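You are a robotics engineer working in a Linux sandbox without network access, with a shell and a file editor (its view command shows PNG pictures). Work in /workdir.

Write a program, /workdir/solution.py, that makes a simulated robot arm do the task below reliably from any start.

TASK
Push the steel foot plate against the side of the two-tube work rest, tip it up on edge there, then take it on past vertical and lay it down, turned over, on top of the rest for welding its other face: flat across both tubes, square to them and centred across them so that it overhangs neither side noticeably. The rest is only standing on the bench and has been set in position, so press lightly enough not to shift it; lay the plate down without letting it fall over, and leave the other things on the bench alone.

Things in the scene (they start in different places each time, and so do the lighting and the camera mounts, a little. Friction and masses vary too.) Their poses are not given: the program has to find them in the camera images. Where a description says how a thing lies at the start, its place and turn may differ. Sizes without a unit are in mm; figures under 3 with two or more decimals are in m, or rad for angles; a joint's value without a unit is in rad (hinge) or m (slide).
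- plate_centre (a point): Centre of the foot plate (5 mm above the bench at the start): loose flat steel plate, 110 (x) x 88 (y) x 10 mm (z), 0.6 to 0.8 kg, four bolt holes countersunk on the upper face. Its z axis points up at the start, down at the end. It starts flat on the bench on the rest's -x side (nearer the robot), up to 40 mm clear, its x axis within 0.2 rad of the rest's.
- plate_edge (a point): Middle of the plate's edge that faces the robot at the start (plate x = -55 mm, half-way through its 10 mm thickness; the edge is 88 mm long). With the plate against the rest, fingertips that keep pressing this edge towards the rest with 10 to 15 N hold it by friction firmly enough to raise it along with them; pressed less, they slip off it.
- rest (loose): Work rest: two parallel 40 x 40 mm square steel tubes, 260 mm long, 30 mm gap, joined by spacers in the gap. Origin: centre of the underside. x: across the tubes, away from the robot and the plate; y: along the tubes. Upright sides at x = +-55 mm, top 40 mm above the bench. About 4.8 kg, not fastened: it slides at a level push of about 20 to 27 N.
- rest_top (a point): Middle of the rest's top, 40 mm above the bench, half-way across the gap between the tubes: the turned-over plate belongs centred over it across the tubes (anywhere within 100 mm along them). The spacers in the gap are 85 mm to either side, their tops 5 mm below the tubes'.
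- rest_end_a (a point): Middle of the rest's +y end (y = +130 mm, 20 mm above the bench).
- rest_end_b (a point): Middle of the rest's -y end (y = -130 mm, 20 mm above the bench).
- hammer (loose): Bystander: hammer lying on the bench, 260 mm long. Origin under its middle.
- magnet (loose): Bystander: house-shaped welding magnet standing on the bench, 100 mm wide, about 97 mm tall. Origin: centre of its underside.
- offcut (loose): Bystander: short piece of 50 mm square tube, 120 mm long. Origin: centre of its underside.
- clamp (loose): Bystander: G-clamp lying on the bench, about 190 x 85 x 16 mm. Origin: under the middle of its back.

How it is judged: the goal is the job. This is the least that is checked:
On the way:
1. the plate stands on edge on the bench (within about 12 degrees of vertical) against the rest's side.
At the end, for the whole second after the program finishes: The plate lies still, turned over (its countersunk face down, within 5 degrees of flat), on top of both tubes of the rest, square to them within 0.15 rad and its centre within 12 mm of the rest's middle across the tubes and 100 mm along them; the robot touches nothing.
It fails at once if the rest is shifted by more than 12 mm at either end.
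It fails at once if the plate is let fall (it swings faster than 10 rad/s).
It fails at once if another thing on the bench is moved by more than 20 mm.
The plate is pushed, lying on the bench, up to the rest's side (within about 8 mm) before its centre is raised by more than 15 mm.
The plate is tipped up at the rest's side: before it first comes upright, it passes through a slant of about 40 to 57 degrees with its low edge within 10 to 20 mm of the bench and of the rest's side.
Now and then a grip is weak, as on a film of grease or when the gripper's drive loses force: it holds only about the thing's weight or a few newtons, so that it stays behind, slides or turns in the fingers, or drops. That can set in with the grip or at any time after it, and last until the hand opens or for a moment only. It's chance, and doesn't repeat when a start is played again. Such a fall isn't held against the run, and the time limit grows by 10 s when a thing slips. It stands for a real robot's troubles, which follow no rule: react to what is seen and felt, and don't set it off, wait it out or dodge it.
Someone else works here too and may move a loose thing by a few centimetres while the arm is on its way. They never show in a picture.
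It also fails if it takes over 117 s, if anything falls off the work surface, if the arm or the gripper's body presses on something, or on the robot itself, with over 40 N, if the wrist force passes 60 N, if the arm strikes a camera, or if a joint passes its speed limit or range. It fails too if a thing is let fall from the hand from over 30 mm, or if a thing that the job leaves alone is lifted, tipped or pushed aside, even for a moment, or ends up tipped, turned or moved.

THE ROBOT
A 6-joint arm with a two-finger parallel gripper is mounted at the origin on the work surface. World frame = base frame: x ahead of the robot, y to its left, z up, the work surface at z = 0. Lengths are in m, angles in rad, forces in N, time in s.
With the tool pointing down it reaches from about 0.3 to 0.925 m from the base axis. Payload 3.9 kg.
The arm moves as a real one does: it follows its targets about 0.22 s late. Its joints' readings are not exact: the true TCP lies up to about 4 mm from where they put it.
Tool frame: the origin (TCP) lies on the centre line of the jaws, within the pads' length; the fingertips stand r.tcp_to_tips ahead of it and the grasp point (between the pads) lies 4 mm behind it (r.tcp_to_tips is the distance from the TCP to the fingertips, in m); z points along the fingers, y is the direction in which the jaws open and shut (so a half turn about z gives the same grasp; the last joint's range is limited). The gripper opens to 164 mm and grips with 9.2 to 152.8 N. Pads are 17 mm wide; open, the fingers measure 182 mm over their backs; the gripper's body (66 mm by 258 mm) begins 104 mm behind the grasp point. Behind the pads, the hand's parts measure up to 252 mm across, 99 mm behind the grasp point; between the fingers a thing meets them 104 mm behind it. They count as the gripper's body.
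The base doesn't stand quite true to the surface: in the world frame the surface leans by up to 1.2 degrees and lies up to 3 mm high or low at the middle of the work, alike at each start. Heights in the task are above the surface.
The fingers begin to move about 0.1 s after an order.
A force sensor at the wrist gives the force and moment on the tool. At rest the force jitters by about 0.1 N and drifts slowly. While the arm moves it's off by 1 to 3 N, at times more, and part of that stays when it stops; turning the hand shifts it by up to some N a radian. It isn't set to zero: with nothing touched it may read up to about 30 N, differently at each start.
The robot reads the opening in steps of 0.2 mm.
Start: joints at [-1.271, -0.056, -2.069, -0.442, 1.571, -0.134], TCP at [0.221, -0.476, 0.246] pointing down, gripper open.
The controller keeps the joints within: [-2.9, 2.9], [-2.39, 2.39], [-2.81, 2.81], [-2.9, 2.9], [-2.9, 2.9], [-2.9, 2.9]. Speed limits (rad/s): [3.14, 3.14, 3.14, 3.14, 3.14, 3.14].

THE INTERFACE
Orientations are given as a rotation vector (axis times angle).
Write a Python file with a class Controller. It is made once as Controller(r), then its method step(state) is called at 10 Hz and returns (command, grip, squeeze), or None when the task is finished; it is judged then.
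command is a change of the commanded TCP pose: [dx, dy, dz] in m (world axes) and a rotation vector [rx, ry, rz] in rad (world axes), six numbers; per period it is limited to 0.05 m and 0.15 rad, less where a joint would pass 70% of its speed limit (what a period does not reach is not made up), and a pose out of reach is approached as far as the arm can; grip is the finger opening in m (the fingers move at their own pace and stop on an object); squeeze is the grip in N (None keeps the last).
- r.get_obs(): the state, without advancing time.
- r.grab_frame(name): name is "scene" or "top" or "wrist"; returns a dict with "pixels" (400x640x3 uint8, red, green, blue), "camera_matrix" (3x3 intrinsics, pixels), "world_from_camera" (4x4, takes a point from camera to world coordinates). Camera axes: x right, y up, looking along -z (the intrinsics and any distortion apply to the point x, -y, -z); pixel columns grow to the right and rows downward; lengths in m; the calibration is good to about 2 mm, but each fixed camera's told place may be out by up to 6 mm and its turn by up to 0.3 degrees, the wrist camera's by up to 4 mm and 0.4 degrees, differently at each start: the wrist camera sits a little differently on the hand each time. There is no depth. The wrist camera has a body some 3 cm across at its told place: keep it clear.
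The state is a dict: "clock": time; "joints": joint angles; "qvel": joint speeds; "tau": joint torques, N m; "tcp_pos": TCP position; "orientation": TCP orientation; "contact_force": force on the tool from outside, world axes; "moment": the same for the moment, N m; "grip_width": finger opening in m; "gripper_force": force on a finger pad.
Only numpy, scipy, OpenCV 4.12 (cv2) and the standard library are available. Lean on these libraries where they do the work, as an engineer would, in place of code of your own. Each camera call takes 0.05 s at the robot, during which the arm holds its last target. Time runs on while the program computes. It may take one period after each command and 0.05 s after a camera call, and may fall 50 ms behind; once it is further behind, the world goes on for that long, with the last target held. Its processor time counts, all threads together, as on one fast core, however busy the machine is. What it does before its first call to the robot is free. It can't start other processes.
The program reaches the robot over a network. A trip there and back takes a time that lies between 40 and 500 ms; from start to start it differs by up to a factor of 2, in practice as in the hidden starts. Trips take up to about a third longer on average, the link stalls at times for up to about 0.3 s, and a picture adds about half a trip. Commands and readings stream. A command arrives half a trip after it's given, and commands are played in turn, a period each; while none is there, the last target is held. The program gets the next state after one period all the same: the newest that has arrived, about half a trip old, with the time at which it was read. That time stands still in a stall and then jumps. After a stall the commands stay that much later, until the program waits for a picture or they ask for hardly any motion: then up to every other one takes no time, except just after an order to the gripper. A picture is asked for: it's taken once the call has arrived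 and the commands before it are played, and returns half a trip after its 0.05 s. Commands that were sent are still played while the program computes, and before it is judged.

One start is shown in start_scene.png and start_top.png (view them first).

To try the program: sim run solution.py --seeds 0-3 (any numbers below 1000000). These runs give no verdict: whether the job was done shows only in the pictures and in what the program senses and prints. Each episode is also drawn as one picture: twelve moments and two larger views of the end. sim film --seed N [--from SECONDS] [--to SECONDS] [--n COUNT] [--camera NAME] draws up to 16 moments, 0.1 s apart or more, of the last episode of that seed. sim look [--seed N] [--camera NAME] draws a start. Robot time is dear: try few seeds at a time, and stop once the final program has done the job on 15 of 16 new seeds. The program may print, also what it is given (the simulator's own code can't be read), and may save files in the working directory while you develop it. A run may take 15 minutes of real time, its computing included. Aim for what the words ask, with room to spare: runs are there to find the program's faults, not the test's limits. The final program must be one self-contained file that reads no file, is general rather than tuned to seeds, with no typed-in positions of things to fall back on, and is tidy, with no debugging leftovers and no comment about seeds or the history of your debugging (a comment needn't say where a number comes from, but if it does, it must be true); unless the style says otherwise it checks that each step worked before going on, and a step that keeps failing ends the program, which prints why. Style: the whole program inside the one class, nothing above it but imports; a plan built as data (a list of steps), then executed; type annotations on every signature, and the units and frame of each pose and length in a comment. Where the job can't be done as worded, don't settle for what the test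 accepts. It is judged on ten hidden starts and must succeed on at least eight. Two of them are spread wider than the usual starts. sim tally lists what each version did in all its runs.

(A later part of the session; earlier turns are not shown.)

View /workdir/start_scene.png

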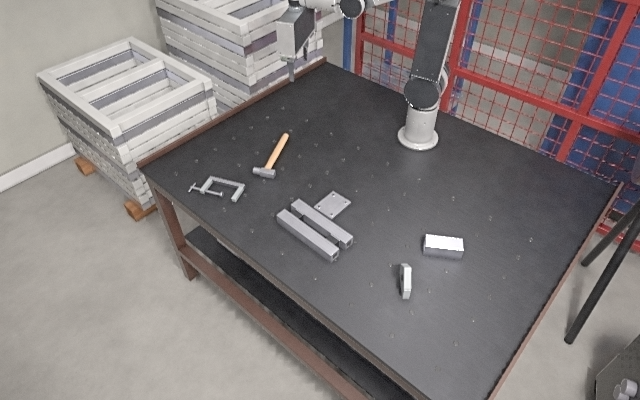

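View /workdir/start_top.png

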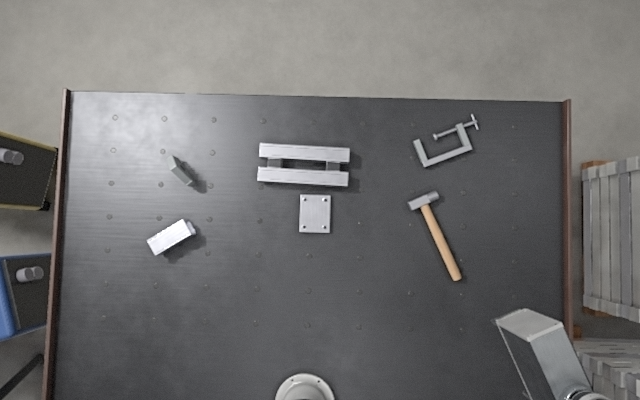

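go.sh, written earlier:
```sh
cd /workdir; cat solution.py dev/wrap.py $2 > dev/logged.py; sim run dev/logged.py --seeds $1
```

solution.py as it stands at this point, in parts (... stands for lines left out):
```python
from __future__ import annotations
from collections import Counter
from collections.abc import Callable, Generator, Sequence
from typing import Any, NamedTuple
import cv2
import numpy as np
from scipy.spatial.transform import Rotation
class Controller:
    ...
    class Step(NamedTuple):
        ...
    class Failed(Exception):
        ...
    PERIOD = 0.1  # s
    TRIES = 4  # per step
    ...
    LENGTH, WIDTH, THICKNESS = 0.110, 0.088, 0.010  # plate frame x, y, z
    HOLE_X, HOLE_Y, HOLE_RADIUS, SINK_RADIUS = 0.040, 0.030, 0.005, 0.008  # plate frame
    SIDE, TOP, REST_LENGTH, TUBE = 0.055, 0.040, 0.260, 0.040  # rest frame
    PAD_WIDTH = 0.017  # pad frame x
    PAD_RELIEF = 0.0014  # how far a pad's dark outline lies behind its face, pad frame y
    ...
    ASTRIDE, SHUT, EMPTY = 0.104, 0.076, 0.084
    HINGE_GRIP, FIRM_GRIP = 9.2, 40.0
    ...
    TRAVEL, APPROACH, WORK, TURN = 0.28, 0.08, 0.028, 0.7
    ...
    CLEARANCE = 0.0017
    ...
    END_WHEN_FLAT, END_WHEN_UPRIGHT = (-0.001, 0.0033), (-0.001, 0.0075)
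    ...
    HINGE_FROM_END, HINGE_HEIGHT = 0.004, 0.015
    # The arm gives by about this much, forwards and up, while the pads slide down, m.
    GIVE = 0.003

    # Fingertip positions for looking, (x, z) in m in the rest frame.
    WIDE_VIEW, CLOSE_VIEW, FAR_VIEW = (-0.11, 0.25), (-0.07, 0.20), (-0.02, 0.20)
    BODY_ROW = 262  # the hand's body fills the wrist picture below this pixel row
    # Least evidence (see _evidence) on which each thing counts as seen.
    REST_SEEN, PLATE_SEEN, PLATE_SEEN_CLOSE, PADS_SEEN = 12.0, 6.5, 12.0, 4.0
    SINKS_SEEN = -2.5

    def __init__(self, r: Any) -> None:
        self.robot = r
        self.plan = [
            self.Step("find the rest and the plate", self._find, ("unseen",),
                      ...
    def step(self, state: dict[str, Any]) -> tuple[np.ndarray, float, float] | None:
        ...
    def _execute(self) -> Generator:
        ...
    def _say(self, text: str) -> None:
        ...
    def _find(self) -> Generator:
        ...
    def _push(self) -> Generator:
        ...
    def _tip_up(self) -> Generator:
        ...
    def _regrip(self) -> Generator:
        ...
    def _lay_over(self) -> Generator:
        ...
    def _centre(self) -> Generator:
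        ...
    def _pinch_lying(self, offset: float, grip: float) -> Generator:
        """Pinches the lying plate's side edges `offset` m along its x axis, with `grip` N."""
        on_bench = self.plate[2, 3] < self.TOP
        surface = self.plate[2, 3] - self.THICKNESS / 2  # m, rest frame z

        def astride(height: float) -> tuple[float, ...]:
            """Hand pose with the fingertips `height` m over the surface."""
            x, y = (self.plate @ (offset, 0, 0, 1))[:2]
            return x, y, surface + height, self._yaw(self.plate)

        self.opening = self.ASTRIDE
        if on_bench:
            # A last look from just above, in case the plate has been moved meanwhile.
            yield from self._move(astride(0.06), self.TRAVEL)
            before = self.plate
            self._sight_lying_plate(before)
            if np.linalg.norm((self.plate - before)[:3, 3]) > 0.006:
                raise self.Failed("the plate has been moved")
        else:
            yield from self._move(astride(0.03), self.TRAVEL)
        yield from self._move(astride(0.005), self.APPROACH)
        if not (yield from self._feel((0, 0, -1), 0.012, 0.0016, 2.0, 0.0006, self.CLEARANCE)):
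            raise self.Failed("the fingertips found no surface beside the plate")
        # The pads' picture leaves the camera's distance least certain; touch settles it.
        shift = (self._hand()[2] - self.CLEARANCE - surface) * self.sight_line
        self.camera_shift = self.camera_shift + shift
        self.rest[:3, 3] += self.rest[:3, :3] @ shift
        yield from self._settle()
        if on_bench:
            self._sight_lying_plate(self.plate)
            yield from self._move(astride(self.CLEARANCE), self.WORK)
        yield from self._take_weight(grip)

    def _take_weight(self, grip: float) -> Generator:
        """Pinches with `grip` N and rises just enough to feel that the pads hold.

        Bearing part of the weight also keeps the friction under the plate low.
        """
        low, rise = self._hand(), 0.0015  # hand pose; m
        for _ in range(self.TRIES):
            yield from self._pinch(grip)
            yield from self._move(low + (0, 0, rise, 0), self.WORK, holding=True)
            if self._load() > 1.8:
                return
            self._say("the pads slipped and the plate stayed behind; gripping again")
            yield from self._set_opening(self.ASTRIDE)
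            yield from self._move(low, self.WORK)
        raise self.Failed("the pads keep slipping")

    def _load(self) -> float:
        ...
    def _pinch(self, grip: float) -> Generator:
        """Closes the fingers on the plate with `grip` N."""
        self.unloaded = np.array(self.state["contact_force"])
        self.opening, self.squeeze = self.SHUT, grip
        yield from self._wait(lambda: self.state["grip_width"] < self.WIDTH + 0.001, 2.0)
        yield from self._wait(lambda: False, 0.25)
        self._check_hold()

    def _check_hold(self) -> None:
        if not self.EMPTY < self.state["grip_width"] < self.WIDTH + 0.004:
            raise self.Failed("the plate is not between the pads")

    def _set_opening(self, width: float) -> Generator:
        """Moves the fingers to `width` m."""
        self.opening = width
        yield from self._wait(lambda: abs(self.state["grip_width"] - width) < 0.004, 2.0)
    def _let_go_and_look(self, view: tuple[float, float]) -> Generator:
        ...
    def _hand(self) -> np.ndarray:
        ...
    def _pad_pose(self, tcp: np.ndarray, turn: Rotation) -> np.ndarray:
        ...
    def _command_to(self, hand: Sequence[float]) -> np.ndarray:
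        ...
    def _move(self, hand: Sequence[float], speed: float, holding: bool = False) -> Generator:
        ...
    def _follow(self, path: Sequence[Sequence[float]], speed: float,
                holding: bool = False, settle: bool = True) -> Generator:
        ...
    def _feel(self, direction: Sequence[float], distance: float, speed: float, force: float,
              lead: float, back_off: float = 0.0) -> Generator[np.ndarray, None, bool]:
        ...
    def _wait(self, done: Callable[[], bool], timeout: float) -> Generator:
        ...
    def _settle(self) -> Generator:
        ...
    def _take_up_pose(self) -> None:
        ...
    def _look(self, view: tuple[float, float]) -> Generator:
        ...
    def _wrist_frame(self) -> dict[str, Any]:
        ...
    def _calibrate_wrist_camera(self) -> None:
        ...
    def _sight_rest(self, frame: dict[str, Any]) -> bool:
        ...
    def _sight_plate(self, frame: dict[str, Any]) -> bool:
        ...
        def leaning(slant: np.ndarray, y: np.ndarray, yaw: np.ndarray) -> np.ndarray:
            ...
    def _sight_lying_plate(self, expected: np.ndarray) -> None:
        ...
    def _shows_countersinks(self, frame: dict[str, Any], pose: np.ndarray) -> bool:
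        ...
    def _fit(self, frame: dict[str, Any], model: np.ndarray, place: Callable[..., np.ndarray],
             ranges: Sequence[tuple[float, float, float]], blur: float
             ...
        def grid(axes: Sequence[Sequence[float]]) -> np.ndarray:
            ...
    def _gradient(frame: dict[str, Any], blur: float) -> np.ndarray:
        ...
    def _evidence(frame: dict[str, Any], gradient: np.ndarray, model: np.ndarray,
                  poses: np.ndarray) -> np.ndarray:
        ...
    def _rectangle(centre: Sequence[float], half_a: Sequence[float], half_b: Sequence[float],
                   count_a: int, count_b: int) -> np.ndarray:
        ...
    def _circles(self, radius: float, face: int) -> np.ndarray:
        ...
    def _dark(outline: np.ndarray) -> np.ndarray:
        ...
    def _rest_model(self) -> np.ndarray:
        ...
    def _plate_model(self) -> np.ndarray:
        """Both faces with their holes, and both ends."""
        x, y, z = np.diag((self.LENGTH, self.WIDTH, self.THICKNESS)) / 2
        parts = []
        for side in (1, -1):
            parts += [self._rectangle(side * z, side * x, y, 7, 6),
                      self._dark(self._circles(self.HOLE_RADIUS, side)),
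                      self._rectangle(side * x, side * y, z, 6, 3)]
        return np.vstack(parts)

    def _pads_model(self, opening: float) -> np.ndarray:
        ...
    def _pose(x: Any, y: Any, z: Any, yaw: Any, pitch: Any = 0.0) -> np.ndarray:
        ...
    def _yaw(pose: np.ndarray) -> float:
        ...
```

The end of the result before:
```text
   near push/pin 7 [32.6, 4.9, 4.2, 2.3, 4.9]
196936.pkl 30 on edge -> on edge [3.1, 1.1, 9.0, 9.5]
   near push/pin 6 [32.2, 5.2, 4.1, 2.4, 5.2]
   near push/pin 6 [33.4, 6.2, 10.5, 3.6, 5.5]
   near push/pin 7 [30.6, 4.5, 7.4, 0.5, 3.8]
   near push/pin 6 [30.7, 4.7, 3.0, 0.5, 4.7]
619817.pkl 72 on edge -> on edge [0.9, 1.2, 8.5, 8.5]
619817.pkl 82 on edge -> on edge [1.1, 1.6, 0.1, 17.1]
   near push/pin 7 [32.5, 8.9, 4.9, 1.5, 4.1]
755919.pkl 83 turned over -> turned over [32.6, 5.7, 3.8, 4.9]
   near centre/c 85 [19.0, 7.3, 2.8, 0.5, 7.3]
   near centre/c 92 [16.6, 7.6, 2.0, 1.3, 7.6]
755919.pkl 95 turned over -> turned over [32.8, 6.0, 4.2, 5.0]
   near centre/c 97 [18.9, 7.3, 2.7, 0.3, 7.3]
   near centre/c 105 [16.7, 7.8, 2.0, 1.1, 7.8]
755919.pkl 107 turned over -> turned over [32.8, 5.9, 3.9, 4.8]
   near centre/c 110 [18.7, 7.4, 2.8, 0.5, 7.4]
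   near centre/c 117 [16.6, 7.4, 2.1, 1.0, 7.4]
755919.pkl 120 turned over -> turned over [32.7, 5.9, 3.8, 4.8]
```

```bash
cd /workdir && sed -i 's/= 12.0, 6.5, 12.0, 4.0/= 12.0, 6.5, 13.0, 4.0/; s/side \* y, z, 6, 3)/side * y, z, 8, 3)/' solution.py && sed -i 's/if s.n==1:/if s.n==0:/' dev/mishapB.py && bash dev/go.sh 6 dev/mishapB.py | grep -v "near\|done: find"; cat solution.py; awk 'length>100{print FILENAME": "FNR}' solution.py
```

```text
seed 6: ran (89.67 s, 1.92 s of it while the program computed)
  peaks (forces smoothed over 0.04 s; joint_speed as a share of its limit): {'wrist_N': 24.36, 'joint_speed': 0.33}
  printed:
    log /workdir/dev/logs/1799226967117.pkl
          [look 4.1] flat plate [-124.4   13.5    5. ] yaw -0.070 slant 0 rest [613.7 -19.9  -2.7] -0.177 cam [ 1.3  1.1 -2.8] ev [13.1, 30.1, 30.4, 34.0, 5.5, 5.0, 7.1, 'ring -0.6']
     16.4 s  the pads slipped and the plate stayed behind; gripping again
     25.0 s  done: push the plate to the rest
     32.7 s  done: tip it up on edge
          [look 44.8] on top plate [15.1  9.9 45. ] yaw 0.002 slant 0 rest [614.2 -19.8  -2.2] -0.177 cam [ 1.3  1.1 -2.8] ev [23.0, 3.2, 28.8, -1.9, 4.7, 'ring -4.4']
     44.8 s  done: lay it over
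     61.2 s  failed to centre it: TEST left turned over on the bench
          [look 63.9] turned over plate [-123.9   19.6    5. ] yaw 0.199 slant 0 rest [613.7 -19.9  -2. ] -0.177 cam [ 1.3  1.1 -2.8] ev [30.5, 34.0, 5.7, 4.8, 7.2, 'ring -4.6']
          [look 87.2] centred plate [ 0.2 19.  45. ] yaw 0.000 slant 0 rest [613.8 -19.6  -1.4] -0.176 cam [ 1.2  1.1 -3.2] ev [24.2, 3.4, 30.0, -2.2, 4.6, 'ring -4.5']
     87.2 s  done: centre it
     87.2 s  finished: the plate is +0.2 mm off centre and +0.000 rad off square
seed 6 drawn, picture: /workdir/pics/film_13_6.png
1 run
from __future__ import annotations

from collections import Counter
from collections.abc import Callable, Generator, Sequence
from typing import Any, NamedTuple

import cv2
import numpy as np
from scipy.spatial.transform import Rotation


class Controller:
    """Turns the foot plate over the side of the work rest and lays it on top.

    The hand always points down. It pinches the plate's two side edges at one end, so
    lightly that the plate hinges between the pads, and that the pads slip before the
    rest would. The bench or the rest supports the plate's other end as it turns.

    Units: m, rad, N, s. Frames:
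      world  the robot's base frame.
      rest   origin under the rest's middle, x across the tubes away from the robot,
             y along them, z up.
      plate  origin at its centre, x along its length, z through its thickness.
      pad    origin midway between the fingertips, x across the pads' width (towards
             the wrist camera), y along the jaws' travel, z up the fingers.
    A pose is a 4x4 matrix. A hand pose is (x, y, z, yaw) of the pad frame in the rest
    frame. Motions are generators that yield one command per control period.
    """

    class Step(NamedTuple):
        name: str
        action: Callable[[], Generator]
        starts_from: tuple[str, ...]  # how the plate must lie beforehand
        leaves: tuple[str, ...]  # how it must lie afterwards

    class Failed(Exception):
        """A check within a step did not pass."""

    PERIOD = 0.1  # s
    TRIES = 4  # per step

    # Sizes, m.
    LENGTH, WIDTH, THICKNESS = 0.110, 0.088, 0.010  # plate frame x, y, z
    HOLE_X, HOLE_Y, HOLE_RADIUS, SINK_RADIUS = 0.040, 0.030, 0.005, 0.008  # plate frame
    SIDE, TOP, REST_LENGTH, TUBE = 0.055, 0.040, 0.260, 0.040  # rest frame
    PAD_WIDTH = 0.017  # pad frame x
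    PAD_RELIEF = 0.0014  # how far a pad's dark outline lies behind its face, pad frame y

    # Finger openings, m, and grips, N.
    ASTRIDE, SHUT, EMPTY = 0.104, 0.076, 0.084
    HINGE_GRIP, FIRM_GRIP = 9.2, 40.0

    # Speeds of the hand: m/s in free space, beside things and with the plate; rad/s.
    TRAVEL, APPROACH, WORK, TURN = 0.28, 0.08, 0.028, 0.7

    # Fingertip clearance over the surface on which the plate lies when pinched, m.
    CLEARANCE = 0.0017
    # Where the middle of the plate's held end sits in the pad frame, (x, z) in m. It
    # wanders as the plate hinges, and the hand's path has to allow for that.
    END_WHEN_FLAT, END_WHEN_UPRIGHT = (-0.001, 0.0033), (-0.001, 0.0075)
    # For laying over, the hinge is this far from the plate's end and above the fingertips, m.
    HINGE_FROM_END, HINGE_HEIGHT = 0.004, 0.015
    # The arm gives by about this much, forwards and up, while the pads slide down, m.
    GIVE = 0.003

    # Fingertip positions for looking, (x, z) in m in the rest frame.
    WIDE_VIEW, CLOSE_VIEW, FAR_VIEW = (-0.11, 0.25), (-0.07, 0.20), (-0.02, 0.20)
    BODY_ROW = 262  # the hand's body fills the wrist picture below this pixel row
    # Least evidence (see _evidence) on which each thing counts as seen.
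    REST_SEEN, PLATE_SEEN, PLATE_SEEN_CLOSE, PADS_SEEN = 12.0, 6.5, 13.0, 4.0
    SINKS_SEEN = -2.5

    def __init__(self, r: Any) -> None:
        self.robot = r
        self.plan = [
            self.Step("find the rest and the plate", self._find, ("unseen",),
                      ("flat", "on edge", "on top", "turned over", "centred")),
            self.Step("push the plate to the rest", self._push, ("flat",), ("abutting",)),
            self.Step("tip it up on edge", self._tip_up, ("abutting",), ("held up",)),
            self.Step("lay it over", self._lay_over, ("held up",), ("on top", "centred")),
            self.Step("centre it", self._centre, ("on top", "turned over"), ("centred",)),
            # Needed only if a slip leaves the plate standing or leaning on the rest.
            self.Step("take hold of it again", self._regrip, ("on edge",), ("held up",)),
        ]
        self.rest_model, self.plate_model = self._rest_model(), self._plate_model()
        self.state: dict[str, Any] = {}
        self.target = np.zeros(3)  # where the commands so far take the TCP, m, world
        self.target_turn = Rotation.identity()  # and its orientation, world
        self.opening, self.squeeze = 0.164, self.HINGE_GRIP  # m, N
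        self.unloaded = np.zeros(3)  # wrist force just before the last pinch, N, world
        self.camera_shift = np.zeros(3)  # wrist camera's true minus told place, m, pad
        self.sight_line = np.zeros(3)  # fingertips to wrist camera, per m of pad z
        self.rest: np.ndarray | None = None  # pose in the world frame
        self.plate = np.eye(4)  # pose in the rest frame
        self.lie = "unseen"  # how the plate lies
        self.been_over = False  # whether it has been taken past vertical
        self.commands = self._execute()

    def step(self, state: dict[str, Any]) -> tuple[np.ndarray, float, float] | None:
        self.state = state
        command = next(self.commands, None)
        if command is None:
            return None
        self.target = self.target + command[:3]
        self.target_turn = Rotation.from_rotvec(command[3:]) * self.target_turn
        return command, self.opening, self.squeeze

    def _execute(self) -> Generator:
        """Works through the plan; after a mishap, resumes from how the plate lies."""
        self._take_up_pose()
        failures: Counter[str] = Counter()
        while self.lie != "centred":
            step = next(s for s in self.plan if self.lie in s.starts_from)
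            try:
                yield from step.action()
                if self.lie not in step.leaves:
                    raise self.Failed(f"the plate is {self.lie}")
                self._say(f"done: {step.name}")
            except self.Failed as failure:
                self._say(f"failed to {step.name}: {failure}")
                failures[step.name] += 1
                if self.rest is not None:
                    yield from self._let_go_and_look(self.WIDE_VIEW)
                if failures[step.name] == self.TRIES:
                    self._say(f"giving up after {self.TRIES} tries to {step.name}: {failure}")
                    return
        self._say(f"finished: the plate is {1000 * self.plate[0, 3]:+.1f} mm off centre "
                  f"and {self._yaw(self.plate):+.3f} rad off square")

    def _say(self, text: str) -> None:
        print(f"{self.state['clock']:5.1f} s  {text}")

    # ------------------------------------------------------------------ the steps

    def _find(self) -> Generator:
        """Finds the rest from above, then both things from close by."""
        if self.rest is None:
            self._calibrate_wrist_camera()
            # x, y (m) and yaw (rad) in the world frame, over the bench ahead of the arm.
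            pose, evidence = self._fit(
                self.robot.grab_frame("top"), self.rest_model,
                lambda x, y, yaw: self._pose(x, y, 0.0, yaw),
                [(0.4, 0.9, 0.008), (-0.45, 0.45, 0.012), (-1.0, 1.0, 0.07)], blur=1.3)
            if evidence < self.REST_SEEN:
                raise self.Failed("the top camera does not show the rest")
            self.rest = pose
        yield from self._look(self.WIDE_VIEW)

    def _push(self) -> Generator:
        """Pinches the plate's near end, squares it and pushes it until the rest stops it."""
        reach = self.LENGTH + self.END_WHEN_FLAT[0]  # m, from the pads to the far edge
        yield from self._pinch_lying(self.LENGTH / 2 - reach, self.HINGE_GRIP)
        far_edge_y = (self.plate @ (self.LENGTH / 2, 0, 0, 1))[1]  # m, rest frame
        short = 0.004  # m left to go by feel
        hand = (-self.SIDE - reach - short, np.clip(far_edge_y, -0.05, 0.05),
                self._hand()[2], 0.0)
        yield from self._move(hand, self.WORK, holding=True)
        if not (yield from self._feel((1, 0, 0), 2.5 * short, 0.003, 5.0, 0.0018, 0.0003)):
            raise self.Failed("the plate did not meet the rest")
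        yield from self._settle()
        self._check_hold()
        expected = self._pose(-self.SIDE - self.LENGTH / 2, hand[1], self.THICKNESS / 2, 0.0)
        self._sight_lying_plate(expected)
        gap = expected[0, 3] - self.plate[0, 3]
        slip = self._hand()[0] + self.SIDE + reach + gap
        if max(abs(gap), abs(slip)) > 0.003 or abs(self._yaw(self.plate)) > 0.04:
            raise self.Failed("the plate is not square against the rest, held at its end")
        self.lie = "abutting"

    def _tip_up(self) -> Generator:
        """Swings the held end up while the far edge stays in the corner of bench and rest.

        The plate would rock if let go on its edge, so the pads slide down it for a
        deeper hold without opening.
        """
        slant = np.linspace(0, np.pi / 2, 31)
        sin, cos = np.sin(slant), np.cos(slant)
        # The held end and the fingertips, (x, z) in m from the corner, rest frame axes.
        end = np.c_[-self.LENGTH * cos - self.THICKNESS / 2 * sin,
                    self.LENGTH * sin + self.THICKNESS / 2 * cos]
        tips = end - np.linspace(self.END_WHEN_FLAT, self.END_WHEN_UPRIGHT, len(slant))
        x, y, _, yaw = self._hand()
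        path = [(x + dx - tips[0, 0], y, z, yaw) for dx, z in tips[1:]]
        deep = self.LENGTH - self.HINGE_FROM_END - self.HINGE_HEIGHT  # m, rest frame z
        path.append((path[-1][0] - self.GIVE, y, deep - self.GIVE, yaw))
        yield from self._follow(path, self.WORK, holding=True)
        if self._load() > 4.0:
            raise self.Failed("the plate hangs in the hand instead of standing")
        self.plate = self._pose(-self.SIDE - self.THICKNESS / 2, y, self.LENGTH / 2, 0.0,
                                -np.pi / 2)
        self.lie = "held up"

    def _regrip(self) -> Generator:
        """Pinches the high end of the standing or leaning plate."""
        x, y, z = (self.plate @ (self.LENGTH / 2 - self.HINGE_FROM_END, 0, 0, 1))[:3]
        z, yaw = max(z - self.HINGE_HEIGHT, self.TOP + 0.003), self._yaw(self.plate)
        yield from self._set_opening(self.ASTRIDE)
        yield from self._move((x, y, z + 0.035, yaw), self.TRAVEL)
        yield from self._move((x, y, z, yaw), self.APPROACH)
        yield from self._pinch(self.HINGE_GRIP)
        self.lie = "held up"

    def _lay_over(self) -> Generator:
        """Leans the plate over the rest's top corner, draws it across and lowers it.

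        It is drawn until the fingers are beyond the far tube, where they can go low
        enough for the plate to land before they open.
        """
        slant = float(np.arcsin(min(self.plate[2, 0], 1.0)))  # rad from level
        y = self._hand()[1]
        self.been_over = True
        radius = self.LENGTH - self.TOP - self.HINGE_FROM_END  # m, top corner to hinge
        slants = np.linspace(slant, min(slant, 0.45), 16)
        sin, cos = np.sin(slants), np.cos(slants)
        xs = -self.SIDE + radius * cos - self.THICKNESS / 2 * sin
        zs = self.TOP + radius * sin + self.THICKNESS / 2 * cos - self.HINGE_HEIGHT
        beyond = self.SIDE + self.PAD_WIDTH / 2 + 0.006  # m, rest frame x
        path = [(x, y, z, 0.0) for x, z in zip(xs, zs)]
        path += [(beyond, y, zs[-1], 0.0), (beyond, y, self.TOP + 0.006, 0.0)]
        yield from self._follow(path, self.WORK, holding=True)
        yield from self._feel((0, 0, -1), 0.026, 0.006, 4.5, 0.004)
        yield from self._let_go_and_look(self.CLOSE_VIEW)

    def _centre(self) -> Generator:
        """Pinches the turned plate firmly and sets it down square in the rest's middle."""
        x, y, z = self.plate[:3, 3]
        on_top = z > self.TOP
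        # On the rest, the fingers need a tube beneath them to feel for.
        over_tube = self.SIDE - self.TUBE + self.PAD_WIDTH / 2  # m, rest frame x
        offset = np.copysign(max(abs(x), over_tube), x) - x  # m, plate frame x
        yield from self._pinch_lying(offset, self.FIRM_GRIP)

        hand = self._hand()
        held = np.linalg.inv(self.plate) @ self._pose(*hand)  # pad's pose, plate frame
        lift = 0.003  # m further up than that over the tubes, and back from the rest's side
        goal = self._pose(0.0, np.clip(y, -0.06, 0.06),
                          self.TOP + self.THICKNESS / 2 + lift, 0.0) @ held  # rest frame
        raised = (hand[0] - (0.0 if on_top else lift), hand[1], goal[2, 3], hand[3])
        yield from self._move(raised, self.WORK, holding=True)
        yield from self._move((*goal[:3, 3], self._yaw(goal)), 2 * self.WORK, holding=True)
        yield from self._feel((0, 0, -1), lift + 0.003, 0.003, 5.0, 0.002)
        yield from self._let_go_and_look(self.CLOSE_VIEW)

    # ------------------------------------------------------------------ handling

    def _pinch_lying(self, offset: float, grip: float) -> Generator:
        """Pinches the lying plate's side edges `offset` m along its x axis, with `grip` N."""
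        on_bench = self.plate[2, 3] < self.TOP
        surface = self.plate[2, 3] - self.THICKNESS / 2  # m, rest frame z

        def astride(height: float) -> tuple[float, ...]:
            """Hand pose with the fingertips `height` m over the surface."""
            x, y = (self.plate @ (offset, 0, 0, 1))[:2]
            return x, y, surface + height, self._yaw(self.plate)

        self.opening = self.ASTRIDE
        if on_bench:
            # A last look from just above, in case the plate has been moved meanwhile.
            yield from self._move(astride(0.06), self.TRAVEL)
            before = self.plate
            self._sight_lying_plate(before)
< truncated lines 279-377 >
...        yield self._command_to([np.interp(time, times, column) for column in poses.T])
            if holding:
                self._check_hold()
        if settle:
            yield from self._settle()
        if holding:
            self._check_hold()

    def _feel(self, direction: Sequence[float], distance: float, speed: float, force: float,
              lead: float, back_off: float = 0.0) -> Generator[np.ndarray, None, bool]:
        """Creeps up to `distance` m along a rest-frame direction until `force` N resist.

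        The target is held back once it is `lead` m ahead of the arm, which bounds the
        force however late the readings are. Ends `back_off` m short of the contact and
        tells whether there was one.
        """
        axis = self.rest[:3, :3] @ direction
        start, unloaded = self.target, self.state["contact_force"] @ axis
        while (self.state["tcp_pos"] - start) @ axis < distance:
            ahead = (self.target - self.state["tcp_pos"]) @ axis
            if unloaded - self.state["contact_force"] @ axis > force:
                yield np.r_[-(ahead + back_off) * axis, 0, 0, 0]
                return True
            if (self.target - start) @ axis > distance + 2 * lead:
                break
            pace = speed if ahead < lead else speed / 4
            yield np.r_[pace * self.PERIOD * axis, 0, 0, 0]
        return False

    def _wait(self, done: Callable[[], bool], timeout: float) -> Generator:
        """Holds still until `done`, for at most `timeout` s."""
        deadline = self.state["clock"] + timeout
        while not done() and self.state["clock"] < deadline:
            yield np.zeros(6)

    def _settle(self) -> Generator:
        """Waits for the arm to arrive; if unloaded, counts on from where it really is."""
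        yield from self._wait(lambda: False, 0.55)
        yield from self._wait(
            lambda: np.abs(self.state["qvel"]).max() < 0.004
            and np.linalg.norm(self.state["tcp_pos"] - self.target) < 0.006, 2.0)
        if self.opening != self.SHUT:
            self._take_up_pose()

    def _take_up_pose(self) -> None:
        self.target = np.array(self.state["tcp_pos"])
        self.target_turn = Rotation.from_rotvec(self.state["orientation"])

    # ------------------------------------------------------------------ seeing

    def _look(self, view: tuple[float, float]) -> Generator:
        """Finds the rest and the plate with the wrist camera, from other views if need be."""
        others = [v for v in (self.WIDE_VIEW, self.FAR_VIEW) if v != view]
        for x, z in (view, *others):
            yield from self._move((x, self.plate[1, 3], z, 0.0), self.TRAVEL)
            frame = self._wrist_frame()
            if self._sight_rest(frame) and self._sight_plate(frame):
                return
        self.lie = "unseen"

    def _wrist_frame(self) -> dict[str, Any]:
        """A wrist picture, its camera pose corrected by what has been seen and felt."""
        frame = dict(self.robot.grab_frame("wrist"))
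        pad_axes = self._pad_pose(self.target, self.target_turn)[:3, :3]
        camera = np.array(frame["world_from_camera"])
        camera[:3, 3] += pad_axes @ self.camera_shift
        frame.update(world_from_camera=camera, rows=self.BODY_ROW)
        return frame

    def _calibrate_wrist_camera(self) -> None:
        """Shifts the wrist camera's told place so that the pads appear where they are."""
        pad = self._pad_pose(self.target, self.target_turn)
        frame = dict(self.robot.grab_frame("wrist"))
        without_glints = cv2.morphologyEx(frame["pixels"], cv2.MORPH_OPEN, np.ones((3, 3), np.uint8))
        pose, evidence = self._fit(
            frame | {"pixels": without_glints}, self._pads_model(self.state["grip_width"]),
            lambda x, y, z: pad @ self._pose(x, y, z, 0.0),
            [(-0.007, 0.007, 0.001)] * 3, blur=1.5)
        if evidence < self.PADS_SEEN:
            raise self.Failed("the wrist camera does not show the pads")
        self.camera_shift = -(np.linalg.inv(pad) @ pose)[:3, 3]
        camera = (np.linalg.inv(pad) @ frame["world_from_camera"])[:3, 3]
        self.sight_line = camera / camera[2]

    def _sight_rest(self, frame: dict[str, Any]) -> bool:
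        """Updates the rest's pose from a wrist picture; tells whether it was seen."""
        known = self.rest
        pose, evidence = self._fit(
            frame, self.rest_model, lambda x, y, z, yaw: known @ self._pose(x, y, z, yaw),
            [(-0.06, 0.06, 0.005), (-0.06, 0.06, 0.006), (-0.005, 0.005, 0.005),
             (-0.32, 0.32, 0.04)], blur=2.5)
        if evidence >= self.REST_SEEN:
            self.rest = pose
        return evidence >= self.REST_SEEN

    def _sight_plate(self, frame: dict[str, Any]) -> bool:
        """Tries each way in which the plate can come to rest; tells whether one fits."""
        half, thin = self.LENGTH / 2, self.THICKNESS / 2

        def leaning(slant: np.ndarray, y: np.ndarray, yaw: np.ndarray) -> np.ndarray:
            """Low edge on the bench, face on the rest's top corner; slant from level, rad."""
            sin, cos = np.sin(slant), np.cos(slant)
            foot = -self.SIDE - self.TOP * cos / sin
            return self._pose(foot + half * cos - thin * sin, y, half * sin + thin * cos,
                              yaw, -slant)

        # Each way: its name, its poses in the rest frame, and their ranges (m, rad).
        ys = (-0.12, 0.12, 0.004)
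        ways = [
            ("flat", lambda x, y, yaw: self._pose(x, y, thin, yaw),
             [(-0.23, -0.108, 0.004), ys, (-0.63, 0.63, 0.07)]),
            ("on top", lambda x, y, yaw: self._pose(x, y, self.TOP + thin, yaw),
             [(-0.056, 0.056, 0.004), ys, (-0.35, 0.35, 0.07)]),
            ("on edge", lambda x, y, yaw: self._pose(x, y, half, yaw, -np.pi / 2),
             [(-0.08, -0.059, 0.003), ys, (-0.12, 0.12, 0.06)]),
            ("on edge", leaning, [(0.38, 1.54, 0.03), ys, (-0.2, 0.2, 0.05)]),
        ]
        fits = [(*self._fit(frame, self.plate_model, lambda *q: self.rest @ place(*q),
                            ranges, blur=2.0), lie) for lie, place, ranges in ways]
        pose, evidence, lie = max(fits, key=lambda fit: fit[1])
        if evidence < self.PLATE_SEEN:
            return False
        self.plate = np.linalg.inv(self.rest) @ pose
        x, y = np.abs(self.plate[:2, 3])
        if lie == "on top" and x < 0.003 and y < 0.08 and abs(self._yaw(self.plate)) < 0.03:
            lie = "centred"
        elif lie == "flat" and self.been_over and not self._shows_countersinks(frame, pose):
            lie = "turned over"
        self.lie = lie
        return True

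    def _sight_lying_plate(self, expected: np.ndarray) -> None:
        """Updates the flat plate's pose from close by; `expected` is in the rest frame."""
        pose, evidence = self._fit(
            self._wrist_frame(), self.plate_model,
            lambda x, y, yaw: self.rest @ expected @ self._pose(x, y, 0.0, yaw),
            [(-0.012, 0.012, 0.002), (-0.012, 0.012, 0.002), (-0.12, 0.12, 0.03)], blur=2.0)
        if evidence < self.PLATE_SEEN_CLOSE:
            raise self.Failed("the plate is not where it should be")
        self.plate = np.linalg.inv(self.rest) @ pose

    def _shows_countersinks(self, frame: dict[str, Any], pose: np.ndarray) -> bool:
        """Whether the holes of the plate lying at `pose` (world) have rings round them."""
        rims = self._circles(self.SINK_RADIUS, 1)
        evidence = self._evidence(frame, self._gradient(frame, 0.6), rims, pose[None])
        return bool(evidence[0] > self.SINKS_SEEN)

    # ------------------------------------------------------------------ model fitting

    def _fit(self, frame: dict[str, Any], model: np.ndarray, place: Callable[..., np.ndarray],
             ranges: Sequence[tuple[float, float, float]], blur: float
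             ) -> tuple[np.ndarray, float]:
        """The world pose of `model` that fits a picture best, and the evidence for it.

        `place` turns parameters into poses. They are searched on a grid of (low, high,
        step) ranges, then ever more finely about the best, from `blur` pixels down.
        """
        def grid(axes: Sequence[Sequence[float]]) -> np.ndarray:
            return np.stack(np.meshgrid(*axes), axis=-1).reshape(-1, len(axes))

        trials = grid([np.arange(low, high + step / 2, step) for low, high, step in ranges])
        nudges = grid([(-step, 0.0, step) for _, _, step in ranges])
        for keep in (60, 20, 8, 4, 2, 1):
            poses = place(*trials.T)
            evidence = self._evidence(frame, self._gradient(frame, blur), model, poses)
            best = np.argsort(-evidence)[:keep]
            nudges, blur = nudges / 2, max(blur / 1.5, 0.7)
            trials = (trials[best, None] + nudges).reshape(-1, len(ranges))
        return poses[best[0]], float(evidence[best[0]])

    @staticmethod
    def _gradient(frame: dict[str, Any], blur: float) -> np.ndarray:
        """Gradient of log brightness, scaled so that an edge reads about its contrast."""
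        grey = cv2.cvtColor(frame["pixels"], cv2.COLOR_RGB2GRAY)[:frame.get("rows")]
        smooth = cv2.GaussianBlur(np.log(grey.astype(np.float32) + 20), (0, 0), blur)
        scale = 0.31 * float(np.hypot(blur, 0.8))
        return cv2.merge([cv2.Sobel(smooth, cv2.CV_32F, 1, 0, scale=scale),
                          cv2.Sobel(smooth, cv2.CV_32F, 0, 1, scale=scale)])

    @staticmethod
    def _evidence(frame: dict[str, Any], gradient: np.ndarray, model: np.ndarray,
                  poses: np.ndarray) -> np.ndarray:
        """For each world pose, how much edge the picture shows along the model's outlines.

        Each sample in view adds up to 0.8 for a clear edge, less if the
        wrong side is the brighter one, and takes 0.2 away where there is none.
        """
        project = frame["camera_matrix"] * (1, -1, -1)
        in_camera = (np.linalg.inv(frame["world_from_camera"]) @ poses)[:, :3]
        points, tangents, normals = model.astype(np.float32).T.reshape(3, 3, -1)
        totals = []
        for chunk in np.array_split(in_camera, len(poses) // 1000 + 1):
            eye = -np.einsum("nij,ni->nj", chunk[..., :3], chunk[..., 3]).astype(np.float32)
            facing = ((eye @ normals - (points * normals).sum(axis=0))
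                      / np.linalg.norm(eye, axis=1, keepdims=True))
            matrix = (project @ chunk).astype(np.float32).transpose(1, 0, 2)
            at, along = matrix[..., :3] @ points + matrix[..., 3:], matrix[..., :3] @ tangents
            u, v = at[:2] / at[2]
            du, dv = along[0] - u * along[2], along[1] - v * along[2]
            sampled = cv2.remap(gradient, u, v, cv2.INTER_LINEAR)
            contrast = (sampled[..., 0] * dv - sampled[..., 1] * du) / np.sqrt(du**2 + dv**2 + 1e-9)
            edge = np.maximum(contrast, -0.5 * contrast) / (np.abs(contrast) + 0.25)
            weight = np.clip(3 * facing - 0.2, 0, 1) * (v < len(gradient))
            totals.append((weight * (edge - 0.2)).sum(axis=1))
        return np.concatenate(totals)

    # A model is rows of (point, tangent, face normal) in m in the thing's own frame. Seen
    # from outside, the brighter side of an outline lies to the left of its tangent.

    @staticmethod
    def _rectangle(centre: Sequence[float], half_a: Sequence[float], half_b: Sequence[float],
                   count_a: int, count_b: int) -> np.ndarray:
        """Outline of a bright face with half sides a and b (m) and outward normal a x b."""
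        a, b = np.array(half_a, float), np.array(half_b, float)
        normal = np.cross(a, b) / np.linalg.norm(np.cross(a, b))
        sides = ((-b, a, count_a), (a, b, count_b), (b, -a, count_a), (-a, -b, count_b))
        return np.array([np.r_[centre + middle + t * run, run / np.linalg.norm(run), normal]
                         for middle, run, count in sides
                         for t in (2 * np.arange(count) + 1) / count - 1])

    def _circles(self, radius: float, face: int) -> np.ndarray:
        """Bright discs of `radius` m at the four holes in the plate's +z or -z `face`."""
        angles = np.arange(8) * np.pi / 4
        return np.array([(x + radius * cos, y + radius * sin, face * self.THICKNESS / 2,
                          -face * sin, face * cos, 0, 0, 0, face)
                         for x in (-self.HOLE_X, self.HOLE_X)
                         for y in (-self.HOLE_Y, self.HOLE_Y)
                         for sin, cos in zip(np.sin(angles), np.cos(angles))])

    @staticmethod
    def _dark(outline: np.ndarray) -> np.ndarray:
        return outline * np.repeat((1, -1, 1), 3)

    def _rest_model(self) -> np.ndarray:
        """The tops of the two tubes."""
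        middle = self.SIDE - self.TUBE / 2
        return np.vstack([self._rectangle((x, 0, self.TOP), (self.TUBE / 2, 0, 0),
                                          (0, self.REST_LENGTH / 2, 0), 4, 10)
                          for x in (-middle, middle)])

    def _plate_model(self) -> np.ndarray:
        """Both faces with their holes, and both ends."""
        x, y, z = np.diag((self.LENGTH, self.WIDTH, self.THICKNESS)) / 2
        parts = []
        for side in (1, -1):
            parts += [self._rectangle(side * z, side * x, y, 7, 6),
                      self._dark(self._circles(self.HOLE_RADIUS, side)),
                      self._rectangle(side * x, side * y, z, 8, 3)]
        return np.vstack(parts)

    def _pads_model(self, opening: float) -> np.ndarray:
        """Tip edge and camera-side edge of each pad's face, with the jaws `opening` m apart."""
        half_length = 0.015  # m of the pad's length that is used, halved
        rows = np.vstack([self._rectangle((0, side * (opening / 2 + self.PAD_RELIEF), half_length),
                                          (side * self.PAD_WIDTH / 2, 0, 0),
                                          (0, 0, half_length), 8, 10) for side in (1, -1)])
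        in_view = (rows[:, 0] > -0.008) & (rows[:, 2] < 2 * half_length - 0.001)
        return self._dark(rows[in_view])

    # ------------------------------------------------------------------ poses

    @staticmethod
    def _pose(x: Any, y: Any, z: Any, yaw: Any, pitch: Any = 0.0) -> np.ndarray:
        """Pose(s) at x, y, z (m), turned by `yaw` about z and then `pitch` about y (rad)."""
        x, y, z, yaw, pitch = np.broadcast_arrays(x, y, z, yaw, pitch)
        sy, cy, sp, cp = np.sin(yaw), np.cos(yaw), np.sin(pitch), np.cos(pitch)
        zero = np.zeros(x.shape)
        rows = [[cy * cp, -sy, cy * sp, x], [sy * cp, cy, sy * sp, y],
                [-sp, zero, cp, z], [zero, zero, zero, zero + 1]]
        return np.moveaxis(np.array(rows), (0, 1), (-2, -1))

    @staticmethod
    def _yaw(pose: np.ndarray) -> float:
        """A pose's turn about z, rad, whatever its pitch."""
        return float(np.arctan2(-pose[0, 1], pose[1, 1]))
solution.py: 433
```

```bash
cd /workdir && python3 - <<'E'
s=open('solution.py').read()
def rep(a,b):
    global s
    assert s.count(a)==1,(s.count(a),a)
    s=s.replace(a,b)
s=s.replace("-> Generator:","-> Motion:")
rep("Callable[[], Generator]","Callable[[], Controller.Motion]")
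rep('''    frame. Motions are generators that yield one command per control period.
    """
''','''    frame.
    """

    Motion = Generator[np.ndarray, None, None]  # yields one command per control period
''')
rep('''    # Least evidence (see _evidence) on which each thing counts as seen.
    REST_SEEN, PLATE_SEEN, PLATE_SEEN_CLOSE, PADS_SEEN = 12.0, 6.5, 13.0, 4.0
    SINKS_SEEN = -2.5
''','''    # Least evidence (see _evidence) on which each thing counts as seen.
    REST_SEEN, PADS_SEEN, SINKS_SEEN = 12.0, 4.0, -2.5
    PLATE_SEEN, PLATE_SEEN_CLOSE = 6.5, 13.0
''')
rep('''    # For laying over, the hinge is this far from the plate's end and above the fingertips, m.
''','''    # The hinge for laying over: m from the plate's end (plate x), m up the fingers (pad z).
''')
rep("    # The arm gives by about this much, forwards and up, while the pads slide down, m.","    # While the pads slide down the plate, the arm gives by about this, m, rest x and z.")
rep('''        self.target = np.zeros(3)  # where''','''        self.target = np.zeros(3)  # where''')
a=s.index("    def _push(self)");b=s.index("    def _tip_up(self)")
s=s[:a]+'''    def _push(self) -> Motion:
        """Pinches the plate's near end, squares it and pushes it until the rest stops it."""
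        reach = self.LENGTH + self.END_WHEN_FLAT[0]  # pads to far edge, m, plate x
        yield from self._pinch_lying(self.LENGTH / 2 - reach, self.HINGE_GRIP)

        # The hand's place once the plate abuts, m, rest frame.
        far_edge = self.plate @ (self.LENGTH / 2, 0, 0, 1)
        x, y, z = -self.SIDE - reach, np.clip(far_edge[1], -0.05, 0.05), self._hand()[2]
        # Square 7 mm short and go on to 4 mm, so that friction already resists; then feel.
        yield from self._follow([(x - 0.007, y, z, 0.0), (x - 0.004, y, z, 0.0)],
                                self.WORK, holding=True)
        if not (yield from self._feel((1, 0, 0), distance=0.010, speed=0.003, force=5.0,
                                      lead=0.0018, back_off=0.0003)):
            raise self.Failed("the plate did not meet the rest")
        yield from self._settle()
        self._check_hold()

        abutting = self._pose(-self.SIDE - self.LENGTH / 2, y, self.THICKNESS / 2, 0.0)  # rest
        self._sight_lying_plate(abutting)
        gap = abutting[0, 3] - self.plate[0, 3]  # plate to rest, m, rest x
        slip = self._hand()[0] - x + gap  # of the pads along the plate, m, rest x
        if max(abs(gap), abs(slip)) > 0.003 or abs(self._yaw(self.plate)) > 0.04:
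            raise self.Failed("the plate is not square against the rest, held at its end")
        self.lie = "abutting"

'''+s[b:]
rep("slant = np.linspace(0, np.pi / 2, 31)","slant = np.linspace(0, np.pi / 2, 31)  # rad from level")
rep("for dx, z in tips[1:]]","for dx, z in tips[1:]]  # hand poses")
rep("if self._load() > 4.0:","if self._load() > 4.0:  # N")
rep("if self._load() > 1.8:","if self._load() > 1.8:  # N")
rep('''        x, y, z = (self.plate @ (self.LENGTH / 2 - self.HINGE_FROM_END''','''        # The fingertips' place, m, rest frame: below the hinge, but clear of the tubes.
        x, y, z = (self.plate @ (self.LENGTH / 2 - self.HINGE_FROM_END''')
a=s.index("        slant = float(np.arcsin(");b=s.index("    # ------------------------------------------------------------------ handling")
s=s[:a]+'''        self.been_over = True
        slant = float(np.arcsin(min(self.plate[2, 0], 1.0)))  # rad from level
        slants = np.linspace(slant, min(slant, 0.45), 16)
        sin, cos = np.sin(slants), np.cos(slants)
        radius = self.LENGTH - self.TOP - self.HINGE_FROM_END  # corner to hinge, m, plate x
        # The fingertips' way, m, rest frame: round the corner, across, and nearly down.
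        xs = -self.SIDE + radius * cos - self.THICKNESS / 2 * sin
        zs = self.TOP + radius * sin + self.THICKNESS / 2 * cos - self.HINGE_HEIGHT
        beyond, y = self.SIDE + self.PAD_WIDTH / 2 + 0.006, self._hand()[1]
        path = [(x, y, z, 0.0) for x, z in zip(xs, zs)]
        path += [(beyond, y, zs[-1], 0.0), (beyond, y, self.TOP + 0.006, 0.0)]
        yield from self._follow(path, self.WORK, holding=True)
        yield from self._feel((0, 0, -1), distance=0.026, speed=0.006, force=4.5, lead=0.004)
        yield from self._let_go_and_look(self.CLOSE_VIEW)

    def _centre(self) -> Motion:
        """Pinches the turned plate firmly and sets it down square in the rest's middle."""
        x, y, z = self.plate[:3, 3]  # m, rest frame
        # On the rest, the fingers need a tube beneath them to feel for.
        over_tube = self.SIDE - self.TUBE + self.PAD_WIDTH / 2  # m, rest x
        offset = np.copysign(max(abs(x), over_tube), x) - x  # m, plate x
        yield from self._pinch_lying(offset, self.FIRM_GRIP)

        hand = self._hand()
        held = np.linalg.inv(self.plate) @ self._pose(*hand)  # pad's pose in the plate frame
        clear = 0.003  # kept from the rest's top and side, m, rest z and x
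        goal = self._pose(0.0, np.clip(y, -0.06, 0.06),  # pad's pose in the rest frame
                          self.TOP + self.THICKNESS / 2 + clear, 0.0) @ held
        raised = (hand[0] - (clear if z < self.TOP else 0.0), hand[1], goal[2, 3], hand[3])
        yield from self._move(raised, self.WORK, holding=True)
        yield from self._move((*goal[:3, 3], self._yaw(goal)), 2 * self.WORK, holding=True)
        yield from self._feel((0, 0, -1), distance=2 * clear, speed=0.003, force=5.0, lead=0.002)
        yield from self._let_go_and_look(self.CLOSE_VIEW)

'''+s[b:]
rep('''        if not (yield from self._feel((0, 0, -1), 0.012, 0.0016, 2.0, 0.0006, self.CLEARANCE)):''','''        if not (yield from self._feel((0, 0, -1), distance=0.012, speed=0.0016, force=3.0,
                                      lead=0.0006, back_off=self.CLEARANCE)):''')
rep("[:3, 3]) > 0.006:","[:3, 3]) > 0.006:  # m, rest frame")
rep('''        shift = (self._hand()[2] - self.CLEARANCE - surface) * self.sight_line
''','''        shift = (self._hand()[2] - self.CLEARANCE - surface) * self.sight_line  # m, pad frame
''')
rep("0.0015  # hand pose; m","0.0015  # hand pose; m, rest z")
rep('''    def _check_hold(self) -> None:
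''','''    def _check_hold(self) -> None:
        """Fails unless the jaws stand about the plate's width (m) apart."""
''')
rep('''holding: bool = False) -> Motion:
        yield from self._follow([hand]''','''holding: bool = False) -> Motion:
        """Moves straight to a hand pose (m, rad; rest frame) at `speed` m/s."""
        yield from self._follow([hand]''')
rep('''        """Creeps up to `distance` m along a rest-frame direction until `force` N resist.
''','''        """Creeps at `speed` m/s up to `distance` m along a rest-frame direction, until the
        resistance has grown by `force` N.
''')
rep('''        axis = self.rest[:3, :3] @ direction
        start, unloaded = self.target, self.state["contact_force"] @ axis
''','''        axis = self.rest[:3, :3] @ direction  # unit vector, world frame
        start, at_first = self.target, self.state["contact_force"] @ axis  # m, N; world frame
''')
rep("if unloaded - self.state","if at_first - self.state")
rep('''        yield from self._wait(lambda: False, 0.55)
        yield from self._wait(
            lambda: np.abs(self.state["qvel"]).max() < 0.004
''','''        yield from self._wait(lambda: False, 0.55)  # s, for the link's delay
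        yield from self._wait(  # joints still (rad/s) and TCP near the target (m, world)
            lambda: np.abs(self.state["qvel"]).max() < 0.004
''')
rep('''    def _take_up_pose(self) -> None:
''','''    def _take_up_pose(self) -> None:
        """Takes the measured TCP pose (world frame) as the target."""
''')
rep('''        """Finds the rest and the plate with the wrist camera, from other views if need be."""
''','''        """Finds the rest and the plate from `view` (x, z in m, rest frame), or from others."""
''')
rep('''        camera = np.array(frame["world_from_camera"])
''','''        camera = np.array(frame["world_from_camera"])  # pose in the world frame
''')
rep('''        pad = self._pad_pose(self.target, self.target_turn)
        frame = dict(self.robot.grab_frame("wrist"))
        without_glints = cv2.morphologyEx(frame["pixels"], cv2.MORPH_OPEN, np.ones((3, 3), np.uint8))
''','''        pad = self._pad_pose(self.target, self.target_turn)  # pose in the world frame
        frame = dict(self.robot.grab_frame("wrist"))
        no_glints = cv2.morphologyEx(frame["pixels"], cv2.MORPH_OPEN, np.ones((3, 3), np.uint8))
''')
rep('"pixels": without_glints','"pixels": no_glints')
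rep("* 3, blur=1.5)","* 3, blur=1.5)  # m, pad frame")
rep('''frame["world_from_camera"])[:3, 3]
''','''frame["world_from_camera"])[:3, 3]  # m, pad frame
''')
rep('''        known = self.rest
''','''        known = self.rest  # pose in the world frame; the ranges (m, rad) are relative to it
''')
rep("half, thin = self.LENGTH / 2, self.THICKNESS / 2","half, thin = self.LENGTH / 2, self.THICKNESS / 2  # m, plate x and z")
rep("foot = -self.SIDE - self.TOP * cos / sin","foot = -self.SIDE - self.TOP * cos / sin  # m, rest x")
rep("x, y = np.abs(self.plate[:2, 3])","x, y = np.abs(self.plate[:2, 3])  # off the rest's middle, m, rest frame")
rep('''`expected` is in the rest frame."""
''','''`expected` is in the rest frame."""
        # The ranges (m, rad) are relative to the expected pose.
''')
rep('''        Each sample in view adds up to 0.8 for a clear edge, less if the
        wrong side is the brighter one, and takes 0.2 away where there is none.''','''        Each sample in view adds up to 0.8 for a clear edge, less if the wrong side is the
        brighter one, and takes 0.2 away where there is none.''')
rep('''    def _dark(outline: np.ndarray) -> np.ndarray:
''','''    def _dark(outline: np.ndarray) -> np.ndarray:
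        """The same outline round something darker than its surroundings."""
''')
rep("middle = self.SIDE - self.TUBE / 2","middle = self.SIDE - self.TUBE / 2  # of a tube, m, rest x")
rep("self.THICKNESS)) / 2\n","self.THICKNESS)) / 2  # m, plate frame\n")
rep("# m of the pad's length that is used, halved","# half of the length that is used, m, pad z")
rep("def _pose(x: Any, y: Any, z: Any, yaw: Any, pitch: Any = 0.0) -> np.ndarray:","def _pose(x: ArrayLike, y: ArrayLike, z: ArrayLike, yaw: ArrayLike,\n              pitch: ArrayLike = 0.0) -> np.ndarray:")
rep("import numpy as np\n","import numpy as np\nfrom numpy.typing import ArrayLike\n")
open('solution.py','w').write(s)
E
awk 'length>100{print FILENAME": "FNR}' solution.py; python3 -c "
from solution import Controller; Controller(None)" && sim run solution.py --seeds 100-103; sed -n '/def _pinch_lying/,/def _feel/p' solution.py
```

```text
seed 100: ran (59.97 s, 1.23 s of it while the program computed)
  peaks (forces smoothed over 0.04 s; joint_speed as a share of its limit): {'wrist_N': 23.13, 'joint_speed': 0.32}
  printed:
      3.6 s  done: find the rest and the plate
     20.8 s  done: push the plate to the rest
     28.4 s  done: tip it up on edge
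     40.5 s  done: lay it over
     57.8 s  done: centre it
     57.8 s  finished: the plate is +0.5 mm off centre and -0.004 rad off square
seed 101: ran (59.03 s, 1.32 s of it while the program computed)
  peaks (forces smoothed over 0.04 s; joint_speed as a share of its limit): {'wrist_N': 21.16, 'joint_speed': 0.33}
  printed:
      3.8 s  done: find the rest and the plate
     21.1 s  done: push the plate to the rest
     28.6 s  done: tip it up on edge
     40.4 s  done: lay it over
     56.9 s  done: centre it
     56.9 s  finished: the plate is +0.2 mm off centre and +0.007 rad off square
seed 102: ran (85.99 s, 1.81 s of it while the program computed)
  peaks (forces smoothed over 0.04 s; joint_speed as a share of its limit): {'wrist_N': 24.25, 'joint_speed': 0.37}
  printed:
      4.3 s  done: find the rest and the plate
     24.3 s  failed to push the plate to the rest: the plate did not meet the rest
     45.3 s  done: push the plate to the rest
     53.2 s  done: tip it up on edge
     65.7 s  done: lay it over
     83.8 s  done: centre it
     83.8 s  finished: the plate is +0.6 mm off centre and -0.002 rad off square
seed 103: ran (58.61 s, 1.11 s of it while the program computed)
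  peaks (forces smoothed over 0.04 s; joint_speed as a share of its limit): {'wrist_N': 26.94, 'joint_speed': 0.35}
  printed:
      3.8 s  done: find the rest and the plate
     20.8 s  done: push the plate to the rest
     28.4 s  done: tip it up on edge
     40.3 s  done: lay it over
     56.7 s  done: centre it
     56.7 s  finished: the plate is +0.4 mm off centre and +0.000 rad off square
seed 100 drawn, picture: /workdir/pics/film_17_100.png
seed 101 drawn, picture: /workdir/pics/film_17_101.png
seed 102 drawn, picture: /workdir/pics/film_17_102.png
seed 103 drawn, picture: /workdir/pics/film_17_103.png
4 run
    def _pinch_lying(self, offset: float, grip: float) -> Motion:
        """Pinches the lying plate's side edges `offset` m along its x axis, with `grip` N."""
        on_bench = self.plate[2, 3] < self.TOP
        surface = self.plate[2, 3] - self.THICKNESS / 2  # m, rest frame z

        def astride(height: float) -> tuple[float, ...]:
            """Hand pose with the fingertips `height` m over the surface."""
            x, y = (self.plate @ (offset, 0, 0, 1))[:2]
            return x, y, surface + height, self._yaw(self.plate)

        self.opening = self.ASTRIDE
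        if on_bench:
            # A last look from just above, in case the plate has been moved meanwhile.
            yield from self._move(astride(0.06), self.TRAVEL)
            before = self.plate
            self._sight_lying_plate(before)
            if np.linalg.norm((self.plate - before)[:3, 3]) > 0.006:  # m, rest frame
                raise self.Failed("the plate has been moved")
        else:
            yield from self._move(astride(0.03), self.TRAVEL)
        yield from self._move(astride(0.005), self.APPROACH)
        if not (yield from self._feel((0, 0, -1), distance=0.012, speed=0.0016, force=3.0,
                                      lead=0.0006, back_off=self.CLEARANCE)):
            raise self.Failed("the fingertips found no surface beside the plate")
        # The pads' picture leaves the camera's distance least certain; touch settles it.
        shift = (self._hand()[2] - self.CLEARANCE - surface) * self.sight_line  # m, pad frame
        self.camera_shift = self.camera_shift + shift
        self.rest[:3, 3] += self.rest[:3, :3] @ shift
        yield from self._settle()
        if on_bench:
            self._sight_lying_plate(self.plate)
            yield from self._move(astride(self.CLEARANCE), self.WORK)
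        yield from self._take_weight(grip)

    def _take_weight(self, grip: float) -> Motion:
        """Pinches with `grip` N and rises just enough to feel that the pads hold.

        Bearing part of the weight also keeps the friction under the plate low.
        """
        low, rise = self._hand(), 0.0015  # hand pose; m, rest z
        for _ in range(self.TRIES):
            yield from self._pinch(grip)
            yield from self._move(low + (0, 0, rise, 0), self.WORK, holding=True)
            if self._load() > 1.8:  # N
                return
            self._say("the pads slipped and the plate stayed behind; gripping again")
            yield from self._set_opening(self.ASTRIDE)
            yield from self._move(low, self.WORK)
        raise self.Failed("the pads keep slipping")

    def _load(self) -> float:
        """The weight that the hand has taken on since it last pinched, N."""
        return float(self.unloaded[2] - self.state["contact_force"][2])

    def _pinch(self, grip: float) -> Motion:
        """Closes the fingers on the plate with `grip` N."""
        self.unloaded = np.array(self.state["contact_force"])
        self.opening, self.squeeze = self.SHUT, grip
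        yield from self._wait(lambda: self.state["grip_width"] < self.WIDTH + 0.001, 2.0)
        yield from self._wait(lambda: False, 0.25)
        self._check_hold()

    def _check_hold(self) -> None:
        """Fails unless the jaws stand about the plate's width (m) apart."""
        if not self.EMPTY < self.state["grip_width"] < self.WIDTH + 0.004:
            raise self.Failed("the plate is not between the pads")

    def _set_opening(self, width: float) -> Motion:
        """Moves the fingers to `width` m."""
        self.opening = width
        yield from self._wait(lambda: abs(self.state["grip_width"] - width) < 0.004, 2.0)

    def _let_go_and_look(self, view: tuple[float, float]) -> Motion:
        """Opens the hand, lifts it clear and looks from `view` (x, z in m, rest frame)."""
        yield from self._set_opening(self.ASTRIDE)
        x, y, z, yaw = self._hand()
        clear = self.LENGTH + 0.03  # m, rest frame z: over the plate however it stands
        if z < clear:
            yield from self._follow([(x, y, clear, yaw)], self.TRAVEL, settle=False)
        yield from self._look(view)

    # ------------------------------------------------------------------ motion

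    def _hand(self) -> np.ndarray:
        """The hand pose (m, rad; rest frame) to which the commands so far lead."""
        pad = np.linalg.inv(self.rest) @ self._pad_pose(self.target, self.target_turn)
        return np.r_[pad[:3, 3], self._yaw(pad)]

    def _pad_pose(self, tcp: np.ndarray, turn: Rotation) -> np.ndarray:
        """The pad frame's pose in the world frame for a TCP at `tcp` (m, world)."""
        pose = np.eye(4)
        pose[:3, :3] = turn.as_matrix() * (1, -1, -1)
        pose[:3, 3] = tcp + turn.apply((0, 0, self.robot.tcp_to_tips))
        return pose

    def _command_to(self, hand: Sequence[float]) -> np.ndarray:
        """The command (m, rad; world axes) that takes the target to a hand pose."""
        pad = self.rest @ self._pose(*hand)
        turn = Rotation.from_matrix(pad[:3, :3] * (1, -1, -1))
        tcp = pad[:3, 3] - turn.apply((0, 0, self.robot.tcp_to_tips))
        return np.r_[tcp - self.target, (turn * self.target_turn.inv()).as_rotvec()]

    def _move(self, hand: Sequence[float], speed: float, holding: bool = False) -> Motion:
        """Moves straight to a hand pose (m, rad; rest frame) at `speed` m/s."""
        yield from self._follow([hand], speed, holding)

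    def _follow(self, path: Sequence[Sequence[float]], speed: float,
                holding: bool = False, settle: bool = True) -> Motion:
        """Moves through hand poses (m, rad; rest frame) at `speed` m/s, easing in and out."""
        poses = np.vstack([self._hand(), path])
        legs = np.diff(poses, axis=0)
        turn_rate = self.TURN / 4 if holding else self.TURN
        times = np.r_[0, np.cumsum(np.maximum(np.linalg.norm(legs[:, :3], axis=1) / speed,
                                              np.abs(legs[:, 3]) / turn_rate))]
        count = int(np.ceil(times[-1] / self.PERIOD)) + 2
        pace = np.minimum(np.minimum(np.arange(count), np.arange(count)[::-1]) + 1, 3)
        for time in times[-1] * np.cumsum(pace) / pace.sum():
            yield self._command_to([np.interp(time, times, column) for column in poses.T])
            if holding:
                self._check_hold()
        if settle:
            yield from self._settle()
        if holding:
            self._check_hold()

    def _feel(self, direction: Sequence[float], distance: float, speed: float, force: float,
```

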